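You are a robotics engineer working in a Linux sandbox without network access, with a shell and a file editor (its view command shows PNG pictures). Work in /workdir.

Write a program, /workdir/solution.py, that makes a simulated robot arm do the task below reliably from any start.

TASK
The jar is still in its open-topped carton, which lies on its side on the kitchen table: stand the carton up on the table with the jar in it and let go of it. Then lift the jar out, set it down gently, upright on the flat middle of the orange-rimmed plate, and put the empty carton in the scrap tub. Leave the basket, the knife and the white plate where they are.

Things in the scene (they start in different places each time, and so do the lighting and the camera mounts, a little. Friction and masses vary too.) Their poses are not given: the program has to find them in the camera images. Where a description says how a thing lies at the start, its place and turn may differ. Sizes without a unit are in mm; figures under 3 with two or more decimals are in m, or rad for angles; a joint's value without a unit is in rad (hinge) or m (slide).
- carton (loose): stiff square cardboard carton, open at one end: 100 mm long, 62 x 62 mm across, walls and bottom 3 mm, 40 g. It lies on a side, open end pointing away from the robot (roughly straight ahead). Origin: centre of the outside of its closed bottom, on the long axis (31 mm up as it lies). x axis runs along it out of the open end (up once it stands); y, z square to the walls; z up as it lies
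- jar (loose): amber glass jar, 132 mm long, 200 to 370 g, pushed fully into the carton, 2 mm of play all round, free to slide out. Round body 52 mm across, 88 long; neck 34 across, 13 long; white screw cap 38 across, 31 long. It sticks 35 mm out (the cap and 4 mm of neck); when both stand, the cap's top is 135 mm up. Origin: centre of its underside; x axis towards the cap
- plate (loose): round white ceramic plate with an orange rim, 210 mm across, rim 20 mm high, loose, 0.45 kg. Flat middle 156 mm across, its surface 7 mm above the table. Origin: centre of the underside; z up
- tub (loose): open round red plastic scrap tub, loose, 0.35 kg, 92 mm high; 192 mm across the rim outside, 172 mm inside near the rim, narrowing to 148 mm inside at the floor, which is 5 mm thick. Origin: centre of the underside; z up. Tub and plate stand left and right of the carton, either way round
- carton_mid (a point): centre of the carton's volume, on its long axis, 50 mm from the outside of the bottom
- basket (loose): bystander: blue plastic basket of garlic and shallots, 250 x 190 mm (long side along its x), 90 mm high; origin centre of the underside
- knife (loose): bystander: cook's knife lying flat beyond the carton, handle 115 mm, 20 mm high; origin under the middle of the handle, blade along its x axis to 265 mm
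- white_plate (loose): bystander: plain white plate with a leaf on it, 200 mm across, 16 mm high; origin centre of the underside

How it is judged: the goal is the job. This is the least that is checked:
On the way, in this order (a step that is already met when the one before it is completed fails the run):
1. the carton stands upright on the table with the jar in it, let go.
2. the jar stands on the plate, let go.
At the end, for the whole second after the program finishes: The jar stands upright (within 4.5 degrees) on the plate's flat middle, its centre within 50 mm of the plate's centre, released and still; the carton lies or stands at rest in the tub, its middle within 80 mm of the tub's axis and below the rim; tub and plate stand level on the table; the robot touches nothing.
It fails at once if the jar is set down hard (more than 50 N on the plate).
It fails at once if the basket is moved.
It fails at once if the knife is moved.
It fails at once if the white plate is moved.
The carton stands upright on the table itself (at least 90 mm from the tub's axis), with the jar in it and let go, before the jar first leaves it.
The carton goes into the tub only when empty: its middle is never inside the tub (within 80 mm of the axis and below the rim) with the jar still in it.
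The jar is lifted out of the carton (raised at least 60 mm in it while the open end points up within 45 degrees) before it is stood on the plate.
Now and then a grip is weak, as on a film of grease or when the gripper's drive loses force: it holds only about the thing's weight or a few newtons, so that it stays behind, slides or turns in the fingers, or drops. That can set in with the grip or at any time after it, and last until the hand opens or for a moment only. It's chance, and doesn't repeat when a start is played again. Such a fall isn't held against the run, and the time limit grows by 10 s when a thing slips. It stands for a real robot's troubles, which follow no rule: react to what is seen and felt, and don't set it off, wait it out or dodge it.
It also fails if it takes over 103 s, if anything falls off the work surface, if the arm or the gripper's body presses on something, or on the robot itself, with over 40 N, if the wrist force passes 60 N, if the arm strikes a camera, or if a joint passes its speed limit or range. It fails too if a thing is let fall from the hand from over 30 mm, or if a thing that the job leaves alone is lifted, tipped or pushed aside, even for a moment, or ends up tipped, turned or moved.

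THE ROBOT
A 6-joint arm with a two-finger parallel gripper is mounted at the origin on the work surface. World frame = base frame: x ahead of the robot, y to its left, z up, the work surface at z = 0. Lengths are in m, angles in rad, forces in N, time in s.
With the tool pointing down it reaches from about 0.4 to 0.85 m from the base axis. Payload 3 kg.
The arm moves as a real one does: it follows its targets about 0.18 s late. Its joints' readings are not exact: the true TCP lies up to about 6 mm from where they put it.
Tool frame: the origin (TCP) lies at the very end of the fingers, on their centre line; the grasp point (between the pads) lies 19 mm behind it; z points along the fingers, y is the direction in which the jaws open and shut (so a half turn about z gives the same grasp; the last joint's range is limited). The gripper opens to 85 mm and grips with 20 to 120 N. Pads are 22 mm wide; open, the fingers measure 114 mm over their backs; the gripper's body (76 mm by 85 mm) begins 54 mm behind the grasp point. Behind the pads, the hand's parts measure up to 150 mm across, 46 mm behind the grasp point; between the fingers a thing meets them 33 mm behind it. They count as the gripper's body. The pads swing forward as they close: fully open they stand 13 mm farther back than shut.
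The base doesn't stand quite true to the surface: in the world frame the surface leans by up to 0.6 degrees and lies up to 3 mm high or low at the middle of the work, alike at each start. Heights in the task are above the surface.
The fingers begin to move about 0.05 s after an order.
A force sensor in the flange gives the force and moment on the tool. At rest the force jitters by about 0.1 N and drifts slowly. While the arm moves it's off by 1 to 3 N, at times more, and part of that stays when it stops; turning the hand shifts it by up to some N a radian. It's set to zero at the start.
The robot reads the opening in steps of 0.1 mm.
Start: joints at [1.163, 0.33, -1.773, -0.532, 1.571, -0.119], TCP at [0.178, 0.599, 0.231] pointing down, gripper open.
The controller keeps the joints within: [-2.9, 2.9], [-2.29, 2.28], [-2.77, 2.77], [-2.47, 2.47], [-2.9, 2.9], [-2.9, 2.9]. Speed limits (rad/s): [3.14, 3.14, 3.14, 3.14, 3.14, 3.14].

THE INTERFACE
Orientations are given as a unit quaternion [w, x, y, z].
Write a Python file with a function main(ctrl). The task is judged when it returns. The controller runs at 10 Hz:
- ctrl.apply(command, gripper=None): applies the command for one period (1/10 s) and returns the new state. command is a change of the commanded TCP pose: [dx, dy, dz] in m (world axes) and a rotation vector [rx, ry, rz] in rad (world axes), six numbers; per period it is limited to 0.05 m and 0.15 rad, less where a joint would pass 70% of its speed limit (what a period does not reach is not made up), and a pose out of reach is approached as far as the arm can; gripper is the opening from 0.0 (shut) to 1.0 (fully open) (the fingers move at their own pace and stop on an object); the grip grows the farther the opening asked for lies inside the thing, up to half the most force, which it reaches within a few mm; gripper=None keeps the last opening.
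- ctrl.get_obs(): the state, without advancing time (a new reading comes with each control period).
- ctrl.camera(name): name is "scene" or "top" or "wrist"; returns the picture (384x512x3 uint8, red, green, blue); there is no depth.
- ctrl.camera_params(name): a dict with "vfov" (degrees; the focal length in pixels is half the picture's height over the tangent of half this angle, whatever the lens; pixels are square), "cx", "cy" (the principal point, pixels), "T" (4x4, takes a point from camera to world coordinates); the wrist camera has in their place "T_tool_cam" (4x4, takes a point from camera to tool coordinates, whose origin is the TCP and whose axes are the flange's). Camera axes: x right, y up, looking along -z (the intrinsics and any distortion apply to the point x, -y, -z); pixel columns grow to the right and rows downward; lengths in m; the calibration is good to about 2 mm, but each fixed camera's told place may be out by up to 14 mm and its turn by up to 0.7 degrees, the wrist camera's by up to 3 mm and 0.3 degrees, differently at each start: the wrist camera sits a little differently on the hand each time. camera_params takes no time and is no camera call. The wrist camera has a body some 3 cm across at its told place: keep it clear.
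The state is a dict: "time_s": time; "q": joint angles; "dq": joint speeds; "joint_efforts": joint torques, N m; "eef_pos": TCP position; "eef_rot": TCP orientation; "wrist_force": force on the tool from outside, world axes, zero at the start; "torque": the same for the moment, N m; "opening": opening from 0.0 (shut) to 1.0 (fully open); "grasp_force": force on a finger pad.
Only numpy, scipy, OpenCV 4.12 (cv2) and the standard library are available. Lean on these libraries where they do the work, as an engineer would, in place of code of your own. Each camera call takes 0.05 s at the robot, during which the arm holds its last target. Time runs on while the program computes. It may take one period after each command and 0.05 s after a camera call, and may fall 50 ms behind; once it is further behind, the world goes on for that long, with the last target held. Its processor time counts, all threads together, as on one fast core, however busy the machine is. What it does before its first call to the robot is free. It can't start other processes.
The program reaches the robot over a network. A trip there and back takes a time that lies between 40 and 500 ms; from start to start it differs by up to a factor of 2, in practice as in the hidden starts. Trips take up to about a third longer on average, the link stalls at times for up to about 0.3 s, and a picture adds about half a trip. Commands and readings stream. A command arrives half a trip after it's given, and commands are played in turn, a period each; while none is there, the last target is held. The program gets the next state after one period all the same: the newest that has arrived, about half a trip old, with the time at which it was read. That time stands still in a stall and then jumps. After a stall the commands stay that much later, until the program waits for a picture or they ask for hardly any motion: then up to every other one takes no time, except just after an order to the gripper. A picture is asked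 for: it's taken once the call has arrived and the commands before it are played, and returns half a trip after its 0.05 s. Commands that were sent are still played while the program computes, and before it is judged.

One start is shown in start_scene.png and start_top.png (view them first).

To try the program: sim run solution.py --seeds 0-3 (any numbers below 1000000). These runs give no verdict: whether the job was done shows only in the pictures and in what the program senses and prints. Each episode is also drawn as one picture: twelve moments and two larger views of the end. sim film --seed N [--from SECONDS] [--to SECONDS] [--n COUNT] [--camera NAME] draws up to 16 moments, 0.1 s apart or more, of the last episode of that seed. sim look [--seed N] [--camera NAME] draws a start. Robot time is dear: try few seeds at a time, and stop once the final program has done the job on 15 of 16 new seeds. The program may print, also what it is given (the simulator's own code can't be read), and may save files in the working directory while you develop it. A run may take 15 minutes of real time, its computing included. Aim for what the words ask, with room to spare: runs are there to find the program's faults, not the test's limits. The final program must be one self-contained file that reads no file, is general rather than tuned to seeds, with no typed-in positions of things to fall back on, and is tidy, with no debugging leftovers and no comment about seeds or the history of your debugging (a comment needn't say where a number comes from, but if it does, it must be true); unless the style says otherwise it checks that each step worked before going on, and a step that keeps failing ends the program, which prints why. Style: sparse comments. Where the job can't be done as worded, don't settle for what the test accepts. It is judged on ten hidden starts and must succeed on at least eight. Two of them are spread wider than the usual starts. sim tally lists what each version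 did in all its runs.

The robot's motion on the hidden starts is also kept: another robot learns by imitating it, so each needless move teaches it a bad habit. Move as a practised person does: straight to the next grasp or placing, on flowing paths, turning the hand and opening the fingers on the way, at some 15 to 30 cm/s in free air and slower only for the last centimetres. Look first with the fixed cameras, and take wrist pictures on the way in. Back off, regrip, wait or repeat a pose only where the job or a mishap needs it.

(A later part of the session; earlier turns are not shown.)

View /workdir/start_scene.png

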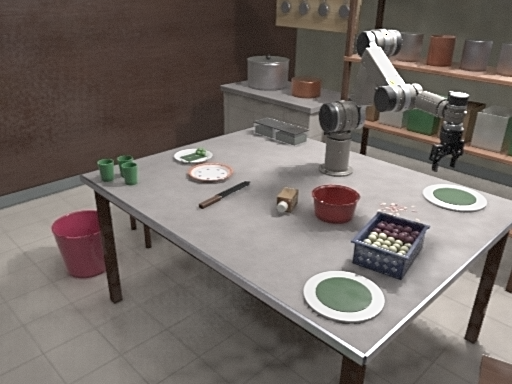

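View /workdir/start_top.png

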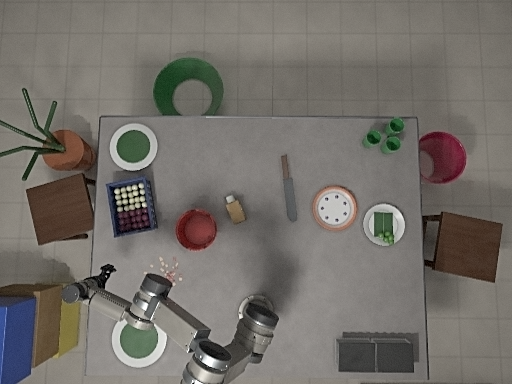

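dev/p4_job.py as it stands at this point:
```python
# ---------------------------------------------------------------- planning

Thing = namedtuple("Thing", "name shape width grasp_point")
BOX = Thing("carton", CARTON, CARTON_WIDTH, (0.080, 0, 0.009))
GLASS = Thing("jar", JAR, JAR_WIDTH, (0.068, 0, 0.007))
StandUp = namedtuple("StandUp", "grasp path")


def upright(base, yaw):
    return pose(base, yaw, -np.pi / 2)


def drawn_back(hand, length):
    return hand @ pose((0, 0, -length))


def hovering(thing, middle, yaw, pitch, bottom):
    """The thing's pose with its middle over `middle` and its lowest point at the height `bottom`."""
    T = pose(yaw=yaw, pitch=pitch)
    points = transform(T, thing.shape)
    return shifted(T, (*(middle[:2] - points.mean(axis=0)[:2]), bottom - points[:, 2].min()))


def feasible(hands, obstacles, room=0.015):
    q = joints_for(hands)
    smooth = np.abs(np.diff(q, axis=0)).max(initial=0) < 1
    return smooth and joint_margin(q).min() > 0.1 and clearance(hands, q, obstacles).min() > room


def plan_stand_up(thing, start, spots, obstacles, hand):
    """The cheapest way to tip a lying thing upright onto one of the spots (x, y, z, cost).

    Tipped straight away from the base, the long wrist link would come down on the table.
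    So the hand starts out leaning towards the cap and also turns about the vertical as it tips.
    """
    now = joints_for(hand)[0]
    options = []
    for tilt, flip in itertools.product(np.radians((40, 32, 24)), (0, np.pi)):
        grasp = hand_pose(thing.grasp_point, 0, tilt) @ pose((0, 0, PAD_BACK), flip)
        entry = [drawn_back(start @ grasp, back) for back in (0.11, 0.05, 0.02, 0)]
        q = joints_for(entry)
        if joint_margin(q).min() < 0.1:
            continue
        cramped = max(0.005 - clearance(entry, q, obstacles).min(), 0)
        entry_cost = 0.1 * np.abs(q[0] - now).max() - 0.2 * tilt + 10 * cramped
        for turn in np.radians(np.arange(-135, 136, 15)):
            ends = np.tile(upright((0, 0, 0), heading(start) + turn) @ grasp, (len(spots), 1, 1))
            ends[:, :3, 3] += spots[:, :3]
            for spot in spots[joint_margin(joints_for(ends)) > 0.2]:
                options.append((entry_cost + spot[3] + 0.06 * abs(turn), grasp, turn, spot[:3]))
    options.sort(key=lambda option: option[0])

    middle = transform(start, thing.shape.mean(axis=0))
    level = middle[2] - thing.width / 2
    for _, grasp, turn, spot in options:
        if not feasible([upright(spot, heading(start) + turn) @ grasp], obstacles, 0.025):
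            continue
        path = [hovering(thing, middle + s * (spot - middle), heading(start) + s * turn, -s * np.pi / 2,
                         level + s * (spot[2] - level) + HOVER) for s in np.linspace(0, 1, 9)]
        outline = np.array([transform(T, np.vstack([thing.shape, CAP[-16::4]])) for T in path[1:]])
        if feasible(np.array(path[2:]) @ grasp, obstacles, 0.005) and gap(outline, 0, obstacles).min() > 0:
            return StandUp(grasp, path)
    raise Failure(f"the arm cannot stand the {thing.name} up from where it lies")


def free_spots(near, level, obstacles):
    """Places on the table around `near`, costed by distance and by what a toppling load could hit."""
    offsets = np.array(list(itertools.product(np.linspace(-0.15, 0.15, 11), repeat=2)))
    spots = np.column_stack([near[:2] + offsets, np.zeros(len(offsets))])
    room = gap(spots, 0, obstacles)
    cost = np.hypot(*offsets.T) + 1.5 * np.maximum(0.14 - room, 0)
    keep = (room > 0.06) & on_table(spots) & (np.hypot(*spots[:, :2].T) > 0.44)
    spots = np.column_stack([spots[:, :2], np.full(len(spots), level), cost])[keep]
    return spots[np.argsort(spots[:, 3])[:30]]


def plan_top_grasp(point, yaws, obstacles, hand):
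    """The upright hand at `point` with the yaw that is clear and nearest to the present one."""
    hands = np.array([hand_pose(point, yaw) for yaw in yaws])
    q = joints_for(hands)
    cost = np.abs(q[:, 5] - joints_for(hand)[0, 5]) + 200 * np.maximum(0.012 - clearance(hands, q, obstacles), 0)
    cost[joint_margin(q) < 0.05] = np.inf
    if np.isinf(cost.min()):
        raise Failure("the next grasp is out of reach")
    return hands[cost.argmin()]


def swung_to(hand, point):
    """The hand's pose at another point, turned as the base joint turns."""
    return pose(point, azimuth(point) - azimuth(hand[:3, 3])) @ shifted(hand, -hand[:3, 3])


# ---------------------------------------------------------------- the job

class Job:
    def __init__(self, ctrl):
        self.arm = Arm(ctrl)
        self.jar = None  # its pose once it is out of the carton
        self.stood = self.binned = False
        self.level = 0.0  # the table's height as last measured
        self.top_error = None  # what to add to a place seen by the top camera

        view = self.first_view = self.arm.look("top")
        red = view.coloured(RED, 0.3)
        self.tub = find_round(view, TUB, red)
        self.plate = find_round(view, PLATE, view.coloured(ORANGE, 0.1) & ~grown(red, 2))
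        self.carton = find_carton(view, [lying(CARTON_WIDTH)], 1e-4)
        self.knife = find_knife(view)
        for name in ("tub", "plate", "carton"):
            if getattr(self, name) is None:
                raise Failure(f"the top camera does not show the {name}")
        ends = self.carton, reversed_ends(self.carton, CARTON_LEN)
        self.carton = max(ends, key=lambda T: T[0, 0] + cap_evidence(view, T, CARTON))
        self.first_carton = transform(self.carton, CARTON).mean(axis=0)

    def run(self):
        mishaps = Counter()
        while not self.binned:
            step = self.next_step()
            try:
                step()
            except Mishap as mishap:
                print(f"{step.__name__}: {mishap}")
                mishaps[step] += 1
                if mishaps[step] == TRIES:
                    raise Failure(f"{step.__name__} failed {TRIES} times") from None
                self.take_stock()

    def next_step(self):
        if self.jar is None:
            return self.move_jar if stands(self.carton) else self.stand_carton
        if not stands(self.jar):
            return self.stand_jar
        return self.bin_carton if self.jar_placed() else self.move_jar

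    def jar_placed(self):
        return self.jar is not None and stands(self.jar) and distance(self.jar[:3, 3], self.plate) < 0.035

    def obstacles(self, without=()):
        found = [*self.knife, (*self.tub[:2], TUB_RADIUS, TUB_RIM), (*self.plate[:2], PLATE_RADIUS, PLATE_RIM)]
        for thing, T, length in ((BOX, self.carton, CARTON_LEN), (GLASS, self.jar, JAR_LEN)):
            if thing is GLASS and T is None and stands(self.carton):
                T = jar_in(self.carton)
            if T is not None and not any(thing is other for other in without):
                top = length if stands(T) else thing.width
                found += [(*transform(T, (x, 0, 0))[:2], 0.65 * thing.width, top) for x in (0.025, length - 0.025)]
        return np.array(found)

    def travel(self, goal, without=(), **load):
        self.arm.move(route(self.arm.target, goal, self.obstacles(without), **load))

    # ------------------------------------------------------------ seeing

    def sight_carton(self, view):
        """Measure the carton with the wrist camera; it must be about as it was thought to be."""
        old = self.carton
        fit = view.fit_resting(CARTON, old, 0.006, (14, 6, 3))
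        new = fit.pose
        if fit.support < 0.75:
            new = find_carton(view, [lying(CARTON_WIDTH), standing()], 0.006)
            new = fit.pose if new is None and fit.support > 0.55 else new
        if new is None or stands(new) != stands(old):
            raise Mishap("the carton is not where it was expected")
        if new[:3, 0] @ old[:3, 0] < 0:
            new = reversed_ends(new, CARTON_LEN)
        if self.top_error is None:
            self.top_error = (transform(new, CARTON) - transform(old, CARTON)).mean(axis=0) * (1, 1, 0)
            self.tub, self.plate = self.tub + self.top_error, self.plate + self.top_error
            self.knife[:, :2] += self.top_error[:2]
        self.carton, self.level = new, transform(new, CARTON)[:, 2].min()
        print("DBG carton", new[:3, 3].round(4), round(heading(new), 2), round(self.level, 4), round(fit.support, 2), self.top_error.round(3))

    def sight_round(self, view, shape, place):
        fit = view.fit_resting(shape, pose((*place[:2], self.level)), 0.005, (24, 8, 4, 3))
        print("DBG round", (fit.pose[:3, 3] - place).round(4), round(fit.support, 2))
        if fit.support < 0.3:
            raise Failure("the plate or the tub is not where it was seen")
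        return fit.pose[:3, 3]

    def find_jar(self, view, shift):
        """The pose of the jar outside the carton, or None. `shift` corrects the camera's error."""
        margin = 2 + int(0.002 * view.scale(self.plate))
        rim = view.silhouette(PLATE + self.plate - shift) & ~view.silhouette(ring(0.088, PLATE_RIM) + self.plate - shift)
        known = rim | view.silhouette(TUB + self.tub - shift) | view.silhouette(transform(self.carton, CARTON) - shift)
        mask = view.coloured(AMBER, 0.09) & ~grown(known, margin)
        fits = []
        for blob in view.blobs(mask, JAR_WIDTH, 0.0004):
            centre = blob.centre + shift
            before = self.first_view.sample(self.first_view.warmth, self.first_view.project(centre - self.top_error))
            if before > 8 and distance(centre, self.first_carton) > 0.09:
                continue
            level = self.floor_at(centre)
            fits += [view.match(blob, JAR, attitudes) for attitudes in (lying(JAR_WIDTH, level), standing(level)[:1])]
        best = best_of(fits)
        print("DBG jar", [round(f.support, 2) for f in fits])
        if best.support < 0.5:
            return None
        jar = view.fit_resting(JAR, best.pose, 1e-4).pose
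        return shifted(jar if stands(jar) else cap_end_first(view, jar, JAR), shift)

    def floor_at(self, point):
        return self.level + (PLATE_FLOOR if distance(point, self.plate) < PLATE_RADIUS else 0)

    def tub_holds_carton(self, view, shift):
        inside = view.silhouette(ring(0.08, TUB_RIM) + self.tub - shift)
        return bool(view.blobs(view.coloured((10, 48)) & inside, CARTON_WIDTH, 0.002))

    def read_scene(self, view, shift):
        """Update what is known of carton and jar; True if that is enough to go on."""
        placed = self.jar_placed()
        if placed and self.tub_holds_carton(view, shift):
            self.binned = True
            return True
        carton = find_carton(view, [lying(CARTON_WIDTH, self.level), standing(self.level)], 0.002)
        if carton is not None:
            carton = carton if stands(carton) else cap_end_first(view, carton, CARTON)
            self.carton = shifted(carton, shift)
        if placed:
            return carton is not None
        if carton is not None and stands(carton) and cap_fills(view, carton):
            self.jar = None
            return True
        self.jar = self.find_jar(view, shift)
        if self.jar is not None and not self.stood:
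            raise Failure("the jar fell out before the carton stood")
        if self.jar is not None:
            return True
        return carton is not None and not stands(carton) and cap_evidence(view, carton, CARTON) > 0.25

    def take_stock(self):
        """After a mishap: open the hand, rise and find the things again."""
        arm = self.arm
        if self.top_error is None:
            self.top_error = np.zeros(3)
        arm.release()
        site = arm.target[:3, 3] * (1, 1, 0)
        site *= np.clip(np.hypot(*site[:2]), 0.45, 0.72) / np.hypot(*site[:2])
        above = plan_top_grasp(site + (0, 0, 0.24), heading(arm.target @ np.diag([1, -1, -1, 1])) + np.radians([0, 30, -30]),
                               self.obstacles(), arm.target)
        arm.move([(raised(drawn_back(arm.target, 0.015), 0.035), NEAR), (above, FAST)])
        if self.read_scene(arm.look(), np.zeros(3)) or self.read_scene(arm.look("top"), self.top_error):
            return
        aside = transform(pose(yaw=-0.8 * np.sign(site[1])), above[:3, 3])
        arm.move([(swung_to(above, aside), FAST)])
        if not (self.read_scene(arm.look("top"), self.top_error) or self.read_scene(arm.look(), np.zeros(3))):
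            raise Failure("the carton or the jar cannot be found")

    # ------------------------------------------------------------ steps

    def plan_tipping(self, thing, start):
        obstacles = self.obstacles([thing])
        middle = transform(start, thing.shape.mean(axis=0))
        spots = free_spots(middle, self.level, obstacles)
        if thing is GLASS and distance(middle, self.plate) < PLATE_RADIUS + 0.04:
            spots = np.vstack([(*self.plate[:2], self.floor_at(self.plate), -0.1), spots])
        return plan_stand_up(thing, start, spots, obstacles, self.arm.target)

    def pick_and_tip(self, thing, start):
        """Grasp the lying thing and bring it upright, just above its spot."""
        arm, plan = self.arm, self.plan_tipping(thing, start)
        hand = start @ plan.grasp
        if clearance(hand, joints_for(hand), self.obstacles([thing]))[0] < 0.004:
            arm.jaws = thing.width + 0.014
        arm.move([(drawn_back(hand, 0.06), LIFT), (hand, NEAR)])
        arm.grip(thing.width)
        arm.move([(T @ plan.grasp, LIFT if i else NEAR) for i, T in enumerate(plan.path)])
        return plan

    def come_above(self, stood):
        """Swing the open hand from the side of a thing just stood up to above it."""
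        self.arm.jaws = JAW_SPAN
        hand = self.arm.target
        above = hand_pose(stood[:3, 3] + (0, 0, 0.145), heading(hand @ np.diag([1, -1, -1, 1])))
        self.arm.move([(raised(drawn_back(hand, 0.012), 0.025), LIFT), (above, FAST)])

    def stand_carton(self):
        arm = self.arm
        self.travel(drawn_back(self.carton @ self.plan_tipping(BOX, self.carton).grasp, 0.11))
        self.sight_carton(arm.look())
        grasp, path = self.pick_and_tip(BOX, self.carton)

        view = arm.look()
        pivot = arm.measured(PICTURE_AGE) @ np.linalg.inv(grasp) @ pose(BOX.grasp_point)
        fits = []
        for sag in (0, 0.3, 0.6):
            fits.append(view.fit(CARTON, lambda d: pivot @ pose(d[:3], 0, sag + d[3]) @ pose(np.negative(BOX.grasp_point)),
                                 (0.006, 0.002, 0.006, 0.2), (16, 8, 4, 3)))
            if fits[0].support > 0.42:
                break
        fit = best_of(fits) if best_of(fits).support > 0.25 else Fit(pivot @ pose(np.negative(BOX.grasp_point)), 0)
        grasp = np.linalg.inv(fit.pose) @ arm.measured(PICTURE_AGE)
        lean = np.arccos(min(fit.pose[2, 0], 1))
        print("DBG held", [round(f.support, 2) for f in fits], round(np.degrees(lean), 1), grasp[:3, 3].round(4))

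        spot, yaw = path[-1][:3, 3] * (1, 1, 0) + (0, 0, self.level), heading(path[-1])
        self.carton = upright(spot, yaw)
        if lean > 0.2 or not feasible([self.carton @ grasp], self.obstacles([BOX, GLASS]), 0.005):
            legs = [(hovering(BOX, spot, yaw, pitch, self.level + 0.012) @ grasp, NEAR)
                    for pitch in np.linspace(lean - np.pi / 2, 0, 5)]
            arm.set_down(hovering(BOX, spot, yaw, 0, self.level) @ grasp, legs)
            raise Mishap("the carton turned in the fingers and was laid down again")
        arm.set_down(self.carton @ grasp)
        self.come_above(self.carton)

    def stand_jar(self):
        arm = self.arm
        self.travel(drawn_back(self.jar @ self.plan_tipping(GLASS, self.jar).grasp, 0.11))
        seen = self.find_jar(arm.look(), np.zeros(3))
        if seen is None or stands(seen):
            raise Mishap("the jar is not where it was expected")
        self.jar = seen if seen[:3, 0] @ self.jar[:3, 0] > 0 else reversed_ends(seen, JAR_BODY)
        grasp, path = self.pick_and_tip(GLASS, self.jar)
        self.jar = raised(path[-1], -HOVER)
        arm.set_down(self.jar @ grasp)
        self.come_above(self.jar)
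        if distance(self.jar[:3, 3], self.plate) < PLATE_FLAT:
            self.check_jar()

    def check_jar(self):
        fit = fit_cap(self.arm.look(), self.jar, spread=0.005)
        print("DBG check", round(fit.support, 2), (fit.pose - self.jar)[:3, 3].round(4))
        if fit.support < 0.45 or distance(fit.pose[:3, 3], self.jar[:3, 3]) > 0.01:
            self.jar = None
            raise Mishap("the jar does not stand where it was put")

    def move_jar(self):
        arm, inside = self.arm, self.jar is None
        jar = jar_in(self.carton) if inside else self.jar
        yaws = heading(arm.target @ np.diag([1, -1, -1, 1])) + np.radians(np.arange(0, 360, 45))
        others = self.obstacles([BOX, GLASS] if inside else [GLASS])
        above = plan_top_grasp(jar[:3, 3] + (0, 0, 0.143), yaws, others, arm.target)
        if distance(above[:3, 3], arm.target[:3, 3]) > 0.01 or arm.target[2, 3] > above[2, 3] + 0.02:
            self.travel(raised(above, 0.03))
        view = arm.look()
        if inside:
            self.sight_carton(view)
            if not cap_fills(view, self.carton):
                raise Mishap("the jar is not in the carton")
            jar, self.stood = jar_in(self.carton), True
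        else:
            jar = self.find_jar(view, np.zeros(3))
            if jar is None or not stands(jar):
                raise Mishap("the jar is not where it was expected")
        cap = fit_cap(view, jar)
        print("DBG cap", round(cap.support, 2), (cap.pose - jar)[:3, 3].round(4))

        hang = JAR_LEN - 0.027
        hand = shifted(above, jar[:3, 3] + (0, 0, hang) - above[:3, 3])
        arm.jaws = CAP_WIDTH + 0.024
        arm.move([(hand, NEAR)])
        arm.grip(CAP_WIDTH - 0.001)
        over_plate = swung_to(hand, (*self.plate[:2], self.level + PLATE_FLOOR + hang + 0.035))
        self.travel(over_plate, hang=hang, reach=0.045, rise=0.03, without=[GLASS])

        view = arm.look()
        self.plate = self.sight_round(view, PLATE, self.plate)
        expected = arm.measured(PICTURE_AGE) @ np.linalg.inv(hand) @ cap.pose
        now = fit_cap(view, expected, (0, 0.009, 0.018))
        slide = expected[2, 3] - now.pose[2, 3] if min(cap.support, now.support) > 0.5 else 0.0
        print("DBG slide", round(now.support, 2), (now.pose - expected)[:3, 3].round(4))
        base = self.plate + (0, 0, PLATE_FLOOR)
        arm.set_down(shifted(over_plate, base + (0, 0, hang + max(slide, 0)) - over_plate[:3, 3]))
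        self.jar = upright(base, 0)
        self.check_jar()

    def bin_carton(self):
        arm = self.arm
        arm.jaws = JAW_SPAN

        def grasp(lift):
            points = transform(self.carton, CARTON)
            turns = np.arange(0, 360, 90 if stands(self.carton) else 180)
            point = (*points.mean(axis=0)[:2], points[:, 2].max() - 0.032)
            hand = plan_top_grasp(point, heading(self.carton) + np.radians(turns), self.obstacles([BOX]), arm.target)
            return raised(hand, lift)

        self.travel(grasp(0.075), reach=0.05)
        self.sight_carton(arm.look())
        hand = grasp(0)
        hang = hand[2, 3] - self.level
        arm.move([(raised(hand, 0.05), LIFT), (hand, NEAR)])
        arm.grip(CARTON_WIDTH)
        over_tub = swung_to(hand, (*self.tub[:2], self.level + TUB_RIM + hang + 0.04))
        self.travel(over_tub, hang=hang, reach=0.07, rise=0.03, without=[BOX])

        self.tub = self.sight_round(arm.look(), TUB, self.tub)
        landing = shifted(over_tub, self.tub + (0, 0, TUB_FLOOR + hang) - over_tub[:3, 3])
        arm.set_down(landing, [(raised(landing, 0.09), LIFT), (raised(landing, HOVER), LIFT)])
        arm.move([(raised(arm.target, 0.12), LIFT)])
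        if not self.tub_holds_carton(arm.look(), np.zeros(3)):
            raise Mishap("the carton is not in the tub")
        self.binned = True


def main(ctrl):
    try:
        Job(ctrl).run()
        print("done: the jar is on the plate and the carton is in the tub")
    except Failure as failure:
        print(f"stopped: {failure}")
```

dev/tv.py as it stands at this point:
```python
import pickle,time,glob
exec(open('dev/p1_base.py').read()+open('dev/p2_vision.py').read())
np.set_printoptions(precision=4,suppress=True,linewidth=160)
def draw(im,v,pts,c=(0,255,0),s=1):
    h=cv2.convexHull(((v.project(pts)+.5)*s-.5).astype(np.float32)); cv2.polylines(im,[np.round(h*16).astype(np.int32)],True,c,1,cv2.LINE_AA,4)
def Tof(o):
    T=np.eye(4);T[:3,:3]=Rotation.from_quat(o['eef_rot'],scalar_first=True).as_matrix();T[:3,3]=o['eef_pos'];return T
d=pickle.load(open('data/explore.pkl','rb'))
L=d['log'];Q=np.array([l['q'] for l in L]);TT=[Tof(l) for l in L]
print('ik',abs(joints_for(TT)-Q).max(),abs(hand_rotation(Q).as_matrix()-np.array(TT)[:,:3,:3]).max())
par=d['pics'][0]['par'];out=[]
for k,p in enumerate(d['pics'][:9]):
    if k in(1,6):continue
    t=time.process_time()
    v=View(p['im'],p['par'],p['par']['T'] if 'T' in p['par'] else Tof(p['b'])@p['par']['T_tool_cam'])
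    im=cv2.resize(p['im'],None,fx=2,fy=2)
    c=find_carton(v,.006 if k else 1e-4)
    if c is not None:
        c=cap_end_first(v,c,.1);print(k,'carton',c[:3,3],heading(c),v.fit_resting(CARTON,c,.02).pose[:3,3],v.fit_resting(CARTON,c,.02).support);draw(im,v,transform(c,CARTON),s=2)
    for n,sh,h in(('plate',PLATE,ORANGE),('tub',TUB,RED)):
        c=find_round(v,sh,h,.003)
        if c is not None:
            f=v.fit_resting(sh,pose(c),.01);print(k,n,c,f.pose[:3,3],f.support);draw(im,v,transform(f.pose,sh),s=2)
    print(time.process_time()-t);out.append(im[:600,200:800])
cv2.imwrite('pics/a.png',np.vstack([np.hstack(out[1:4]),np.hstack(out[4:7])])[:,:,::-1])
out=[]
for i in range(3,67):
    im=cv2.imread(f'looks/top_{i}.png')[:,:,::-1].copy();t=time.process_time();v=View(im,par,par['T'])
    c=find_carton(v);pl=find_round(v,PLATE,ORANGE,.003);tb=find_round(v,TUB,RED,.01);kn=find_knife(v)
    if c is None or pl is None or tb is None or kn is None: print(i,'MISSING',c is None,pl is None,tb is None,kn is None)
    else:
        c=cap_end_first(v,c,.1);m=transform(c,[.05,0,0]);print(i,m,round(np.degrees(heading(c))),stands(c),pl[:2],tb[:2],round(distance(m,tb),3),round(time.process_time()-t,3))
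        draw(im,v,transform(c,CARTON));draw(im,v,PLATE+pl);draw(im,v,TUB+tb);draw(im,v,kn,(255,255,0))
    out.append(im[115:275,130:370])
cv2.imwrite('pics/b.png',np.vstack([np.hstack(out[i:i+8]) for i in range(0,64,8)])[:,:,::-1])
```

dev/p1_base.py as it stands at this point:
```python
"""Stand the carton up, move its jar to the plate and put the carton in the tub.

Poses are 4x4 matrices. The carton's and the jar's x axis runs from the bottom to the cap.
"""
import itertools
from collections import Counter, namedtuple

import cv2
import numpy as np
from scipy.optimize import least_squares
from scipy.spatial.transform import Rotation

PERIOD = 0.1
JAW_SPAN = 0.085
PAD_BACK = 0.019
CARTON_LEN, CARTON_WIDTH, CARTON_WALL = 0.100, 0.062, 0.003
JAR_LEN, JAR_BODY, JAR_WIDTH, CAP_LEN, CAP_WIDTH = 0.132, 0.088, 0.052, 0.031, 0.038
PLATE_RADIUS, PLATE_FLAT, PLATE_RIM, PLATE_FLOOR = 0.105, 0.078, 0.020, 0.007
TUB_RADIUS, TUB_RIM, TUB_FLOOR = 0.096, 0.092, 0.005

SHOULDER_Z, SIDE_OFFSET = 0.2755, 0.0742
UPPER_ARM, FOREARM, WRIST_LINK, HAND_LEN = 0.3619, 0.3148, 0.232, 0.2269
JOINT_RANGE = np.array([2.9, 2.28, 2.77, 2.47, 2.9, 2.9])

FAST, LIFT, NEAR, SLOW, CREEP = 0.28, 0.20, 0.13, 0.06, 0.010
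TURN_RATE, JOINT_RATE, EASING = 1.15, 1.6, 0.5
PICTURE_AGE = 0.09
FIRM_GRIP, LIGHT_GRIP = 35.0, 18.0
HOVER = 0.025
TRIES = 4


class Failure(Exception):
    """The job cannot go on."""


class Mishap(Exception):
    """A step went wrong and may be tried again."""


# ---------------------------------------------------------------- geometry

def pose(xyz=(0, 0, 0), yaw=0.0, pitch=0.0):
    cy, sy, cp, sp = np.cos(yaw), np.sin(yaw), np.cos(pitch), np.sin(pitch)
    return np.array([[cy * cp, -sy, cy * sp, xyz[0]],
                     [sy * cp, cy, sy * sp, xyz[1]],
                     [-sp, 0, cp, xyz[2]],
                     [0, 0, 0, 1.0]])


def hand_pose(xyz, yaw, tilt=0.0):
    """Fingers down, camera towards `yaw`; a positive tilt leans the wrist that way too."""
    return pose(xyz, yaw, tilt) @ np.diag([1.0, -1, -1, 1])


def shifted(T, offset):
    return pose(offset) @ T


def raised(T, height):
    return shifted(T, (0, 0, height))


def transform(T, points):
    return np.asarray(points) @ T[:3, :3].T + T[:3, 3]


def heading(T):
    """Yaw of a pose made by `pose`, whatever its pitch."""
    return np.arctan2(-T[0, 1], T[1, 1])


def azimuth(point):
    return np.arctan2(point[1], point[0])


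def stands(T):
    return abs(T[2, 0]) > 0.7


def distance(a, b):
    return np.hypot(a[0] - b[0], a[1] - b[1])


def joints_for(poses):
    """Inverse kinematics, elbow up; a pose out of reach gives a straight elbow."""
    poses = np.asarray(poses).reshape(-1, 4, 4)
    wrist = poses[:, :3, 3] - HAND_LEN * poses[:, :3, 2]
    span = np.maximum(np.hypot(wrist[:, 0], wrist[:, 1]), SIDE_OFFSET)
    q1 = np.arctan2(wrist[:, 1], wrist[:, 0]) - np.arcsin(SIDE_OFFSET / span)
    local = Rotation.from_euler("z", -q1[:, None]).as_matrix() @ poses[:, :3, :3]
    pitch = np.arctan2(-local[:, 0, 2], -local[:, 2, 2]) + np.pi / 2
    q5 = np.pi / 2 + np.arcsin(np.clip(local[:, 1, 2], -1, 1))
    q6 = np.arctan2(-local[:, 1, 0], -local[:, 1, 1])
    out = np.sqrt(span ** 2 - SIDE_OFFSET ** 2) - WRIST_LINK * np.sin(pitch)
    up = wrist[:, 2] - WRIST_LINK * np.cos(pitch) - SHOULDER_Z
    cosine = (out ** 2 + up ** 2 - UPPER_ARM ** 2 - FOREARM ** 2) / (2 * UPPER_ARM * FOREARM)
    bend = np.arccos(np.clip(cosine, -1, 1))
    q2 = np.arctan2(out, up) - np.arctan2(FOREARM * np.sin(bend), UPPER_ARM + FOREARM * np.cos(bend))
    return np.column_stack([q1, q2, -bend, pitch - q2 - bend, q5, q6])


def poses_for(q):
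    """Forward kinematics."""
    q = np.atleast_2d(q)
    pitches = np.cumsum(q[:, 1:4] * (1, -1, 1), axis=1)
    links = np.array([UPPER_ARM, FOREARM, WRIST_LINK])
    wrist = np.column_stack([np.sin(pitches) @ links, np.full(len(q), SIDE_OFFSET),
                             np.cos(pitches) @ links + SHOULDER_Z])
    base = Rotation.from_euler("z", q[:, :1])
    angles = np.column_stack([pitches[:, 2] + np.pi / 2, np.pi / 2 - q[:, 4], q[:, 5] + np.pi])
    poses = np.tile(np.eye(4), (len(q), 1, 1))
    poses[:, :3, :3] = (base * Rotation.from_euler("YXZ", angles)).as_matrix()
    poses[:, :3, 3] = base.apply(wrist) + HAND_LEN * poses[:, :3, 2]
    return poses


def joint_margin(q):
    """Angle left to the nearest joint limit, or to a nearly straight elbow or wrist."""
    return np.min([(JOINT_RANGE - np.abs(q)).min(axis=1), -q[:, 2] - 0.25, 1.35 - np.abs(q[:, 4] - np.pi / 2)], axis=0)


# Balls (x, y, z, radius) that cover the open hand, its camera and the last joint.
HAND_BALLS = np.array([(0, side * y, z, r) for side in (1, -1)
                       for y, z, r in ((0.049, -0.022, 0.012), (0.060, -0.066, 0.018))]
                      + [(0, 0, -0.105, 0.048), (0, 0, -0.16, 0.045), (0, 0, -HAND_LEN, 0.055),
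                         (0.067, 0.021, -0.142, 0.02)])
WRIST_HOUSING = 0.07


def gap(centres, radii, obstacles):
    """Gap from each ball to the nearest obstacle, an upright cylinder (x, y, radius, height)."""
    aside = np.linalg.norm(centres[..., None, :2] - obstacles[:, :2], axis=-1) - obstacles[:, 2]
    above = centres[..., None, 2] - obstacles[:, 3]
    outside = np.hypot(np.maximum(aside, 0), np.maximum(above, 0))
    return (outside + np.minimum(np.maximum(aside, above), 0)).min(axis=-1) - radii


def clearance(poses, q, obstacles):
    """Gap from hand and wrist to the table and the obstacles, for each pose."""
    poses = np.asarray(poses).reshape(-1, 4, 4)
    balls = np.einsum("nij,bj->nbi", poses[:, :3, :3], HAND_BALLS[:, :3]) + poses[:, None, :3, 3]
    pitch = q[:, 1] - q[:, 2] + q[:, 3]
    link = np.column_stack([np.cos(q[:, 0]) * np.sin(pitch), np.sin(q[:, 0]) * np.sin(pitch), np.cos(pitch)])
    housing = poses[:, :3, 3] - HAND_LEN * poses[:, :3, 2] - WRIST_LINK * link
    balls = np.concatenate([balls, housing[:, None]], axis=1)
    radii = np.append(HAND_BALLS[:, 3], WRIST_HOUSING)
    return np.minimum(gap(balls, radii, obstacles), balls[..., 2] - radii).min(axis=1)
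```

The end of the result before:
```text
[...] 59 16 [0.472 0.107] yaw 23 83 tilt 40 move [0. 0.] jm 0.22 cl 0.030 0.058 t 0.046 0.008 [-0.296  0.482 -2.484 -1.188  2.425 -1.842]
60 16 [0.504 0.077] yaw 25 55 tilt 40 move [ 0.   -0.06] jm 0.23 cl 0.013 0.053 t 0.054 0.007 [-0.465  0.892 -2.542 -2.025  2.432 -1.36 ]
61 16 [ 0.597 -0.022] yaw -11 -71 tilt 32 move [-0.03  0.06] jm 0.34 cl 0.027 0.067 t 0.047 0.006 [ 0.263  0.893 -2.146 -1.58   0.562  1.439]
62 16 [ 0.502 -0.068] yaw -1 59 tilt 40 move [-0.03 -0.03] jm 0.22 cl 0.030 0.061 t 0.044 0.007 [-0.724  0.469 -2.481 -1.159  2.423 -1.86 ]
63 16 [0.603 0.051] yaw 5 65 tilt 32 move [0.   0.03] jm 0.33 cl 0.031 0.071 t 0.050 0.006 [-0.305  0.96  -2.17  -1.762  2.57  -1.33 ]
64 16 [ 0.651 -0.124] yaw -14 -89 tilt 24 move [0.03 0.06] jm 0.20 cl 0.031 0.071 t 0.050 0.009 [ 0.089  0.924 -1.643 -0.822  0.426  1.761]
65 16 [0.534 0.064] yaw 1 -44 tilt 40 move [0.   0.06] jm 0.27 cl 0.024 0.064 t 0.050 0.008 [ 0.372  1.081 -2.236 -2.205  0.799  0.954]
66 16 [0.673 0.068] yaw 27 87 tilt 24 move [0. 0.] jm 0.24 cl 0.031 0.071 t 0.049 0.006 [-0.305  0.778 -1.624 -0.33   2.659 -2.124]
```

```bash
cd /workdir; python3 - <<'E'
s=open('dev/p4_job.py').read()
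s=s.replace("heading(arm.target @ np.diag([1, -1, -1, 1]))","hand_yaw(arm.target)").replace("heading(hand @ np.diag([1, -1, -1, 1]))","hand_yaw(hand)")
s=s.replace("found = [*self.knife, (*self.tub","found = [BASE_COLUMN, *self.knife, (*self.tub")
open('dev/p4_job.py','w').write(s)
s=open('dev/p1_base.py').read()
s=s.replace('''def azimuth(''','''def hand_yaw(T):
    return np.arctan2(T[0, 1], -T[1, 1])


def azimuth(''').replace("WRIST_HOUSING = 0.07\n","WRIST_HOUSING = 0.07\nBASE_COLUMN = (0, 0, 0.08, 0.35)\n")
open('dev/p1_base.py','w').write(s)
E
cat > dev/build.sh <<'E'
cd /workdir
cat dev/p1_base.py dev/p2_vision.py dev/p3_arm.py dev/p4_job.py > dev/work.py
(cat dev/work.py dev/rec.py; printf '\n_main=main\ndef main(ctrl):\n    _main(Rec(ctrl))\n') > dev/run.py
grep -v '"DBG' dev/work.py > solution.py
E
sh dev/build.sh; sim run dev/run.py --seeds 10,30
```

```text
seed 10: ran (31.97 s)
  peaks (forces smoothed over 0.04 s; joint_speed as a share of its limit): {'wrist_N': 22.7, 'joint_speed': 0.51}
  printed:
    log data/run_43083.pkl
    DBG carton [0.4319 0.0269 0.0329] -0.06 0.0019 0.83 [ 0.004 -0.003  0.   ]
    DBG held [np.float64(0.5)] 0.5 [ 0.0693 -0.0022 -0.0054]
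    DBG touch 0.6 mm 9 10.5 19
    DBG carton [0.4511 0.0858 0.0031] -1.1 0.0031 0.9 [ 0.004 -0.003  0.   ]
    DBG cap 1.0 [ 0.0014  0.0008 -0.0052]
    DBG round [ 0.0077 -0.0078  0.0045] 0.8
    DBG slide 0.71 [ 0.0026  0.0012 -0.0027]
    DBG touch -2.9 mm 17 7.6 21
    DBG check 0.38 [-0.0003 -0.0037  0.0111]
    move_jar: the jar does not stand where it was put
    DBG jar [0.48, 0.73]
    DBG carton [0.4501 0.0871 0.0029] -1.1 0.0029 0.99 [ 0.004 -0.003  0.   ]
    DBG round [-0.0018  0.0053  0.0051] 0.69
    DBG touch 1.0 mm 10 3.0 22
    done: the jar is on the plate and the carton is in the tub
seed 30: ran (32.66 s, 0.12 s of it while the program computed)
  peaks (forces smoothed over 0.04 s; joint_speed as a share of its limit): {'wrist_N': 16.82, 'joint_speed': 0.53}
  printed:
    log data/run_40190.pkl
    DBG carton [0.5076 0.0734 0.033 ] 0.36 0.002 0.83 [0.014 0.007 0.   ]
    DBG held [np.float64(0.44)] 0.6 [ 0.069  -0.0001 -0.0068]
    DBG touch 0.8 mm 8 4.1 18
    DBG carton [0.5834 0.06   0.0039] 0.89 0.0039 0.89 [0.014 0.007 0.   ]
    DBG cap 0.97 [-0.0003  0.0005 -0.0047]
    move_jar: it slipped out of the fingers
    DBG carton [0.5831 0.0615 0.0035] -0.68 0.0035 0.93 [0.014 0.007 0.   ]
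    DBG cap 0.98 [-0.0027  0.0008 -0.0067]
    DBG round [ 0.0006 -0.0066  0.0049] 0.8
    DBG slide 0.77 [ 0.     -0.0016 -0.0009]
    DBG touch 0.1 mm 9 6.2 25
    DBG check 0.51 [ 0.     -0.     -0.0052]
    DBG carton [0.5814 0.0642 0.0048] -0.67 0.0048 1.0 [0.014 0.007 0.   ]
    DBG round [0.001  0.0051 0.0054] 0.72
    DBG touch 1.8 mm 6 7.4 25
    done: the jar is on the plate and the carton is in the tub
seed 10 drawn, picture: /workdir/pics/film_8_10.png
seed 30 drawn, picture: /workdir/pics/film_8_30.png
2 run
```

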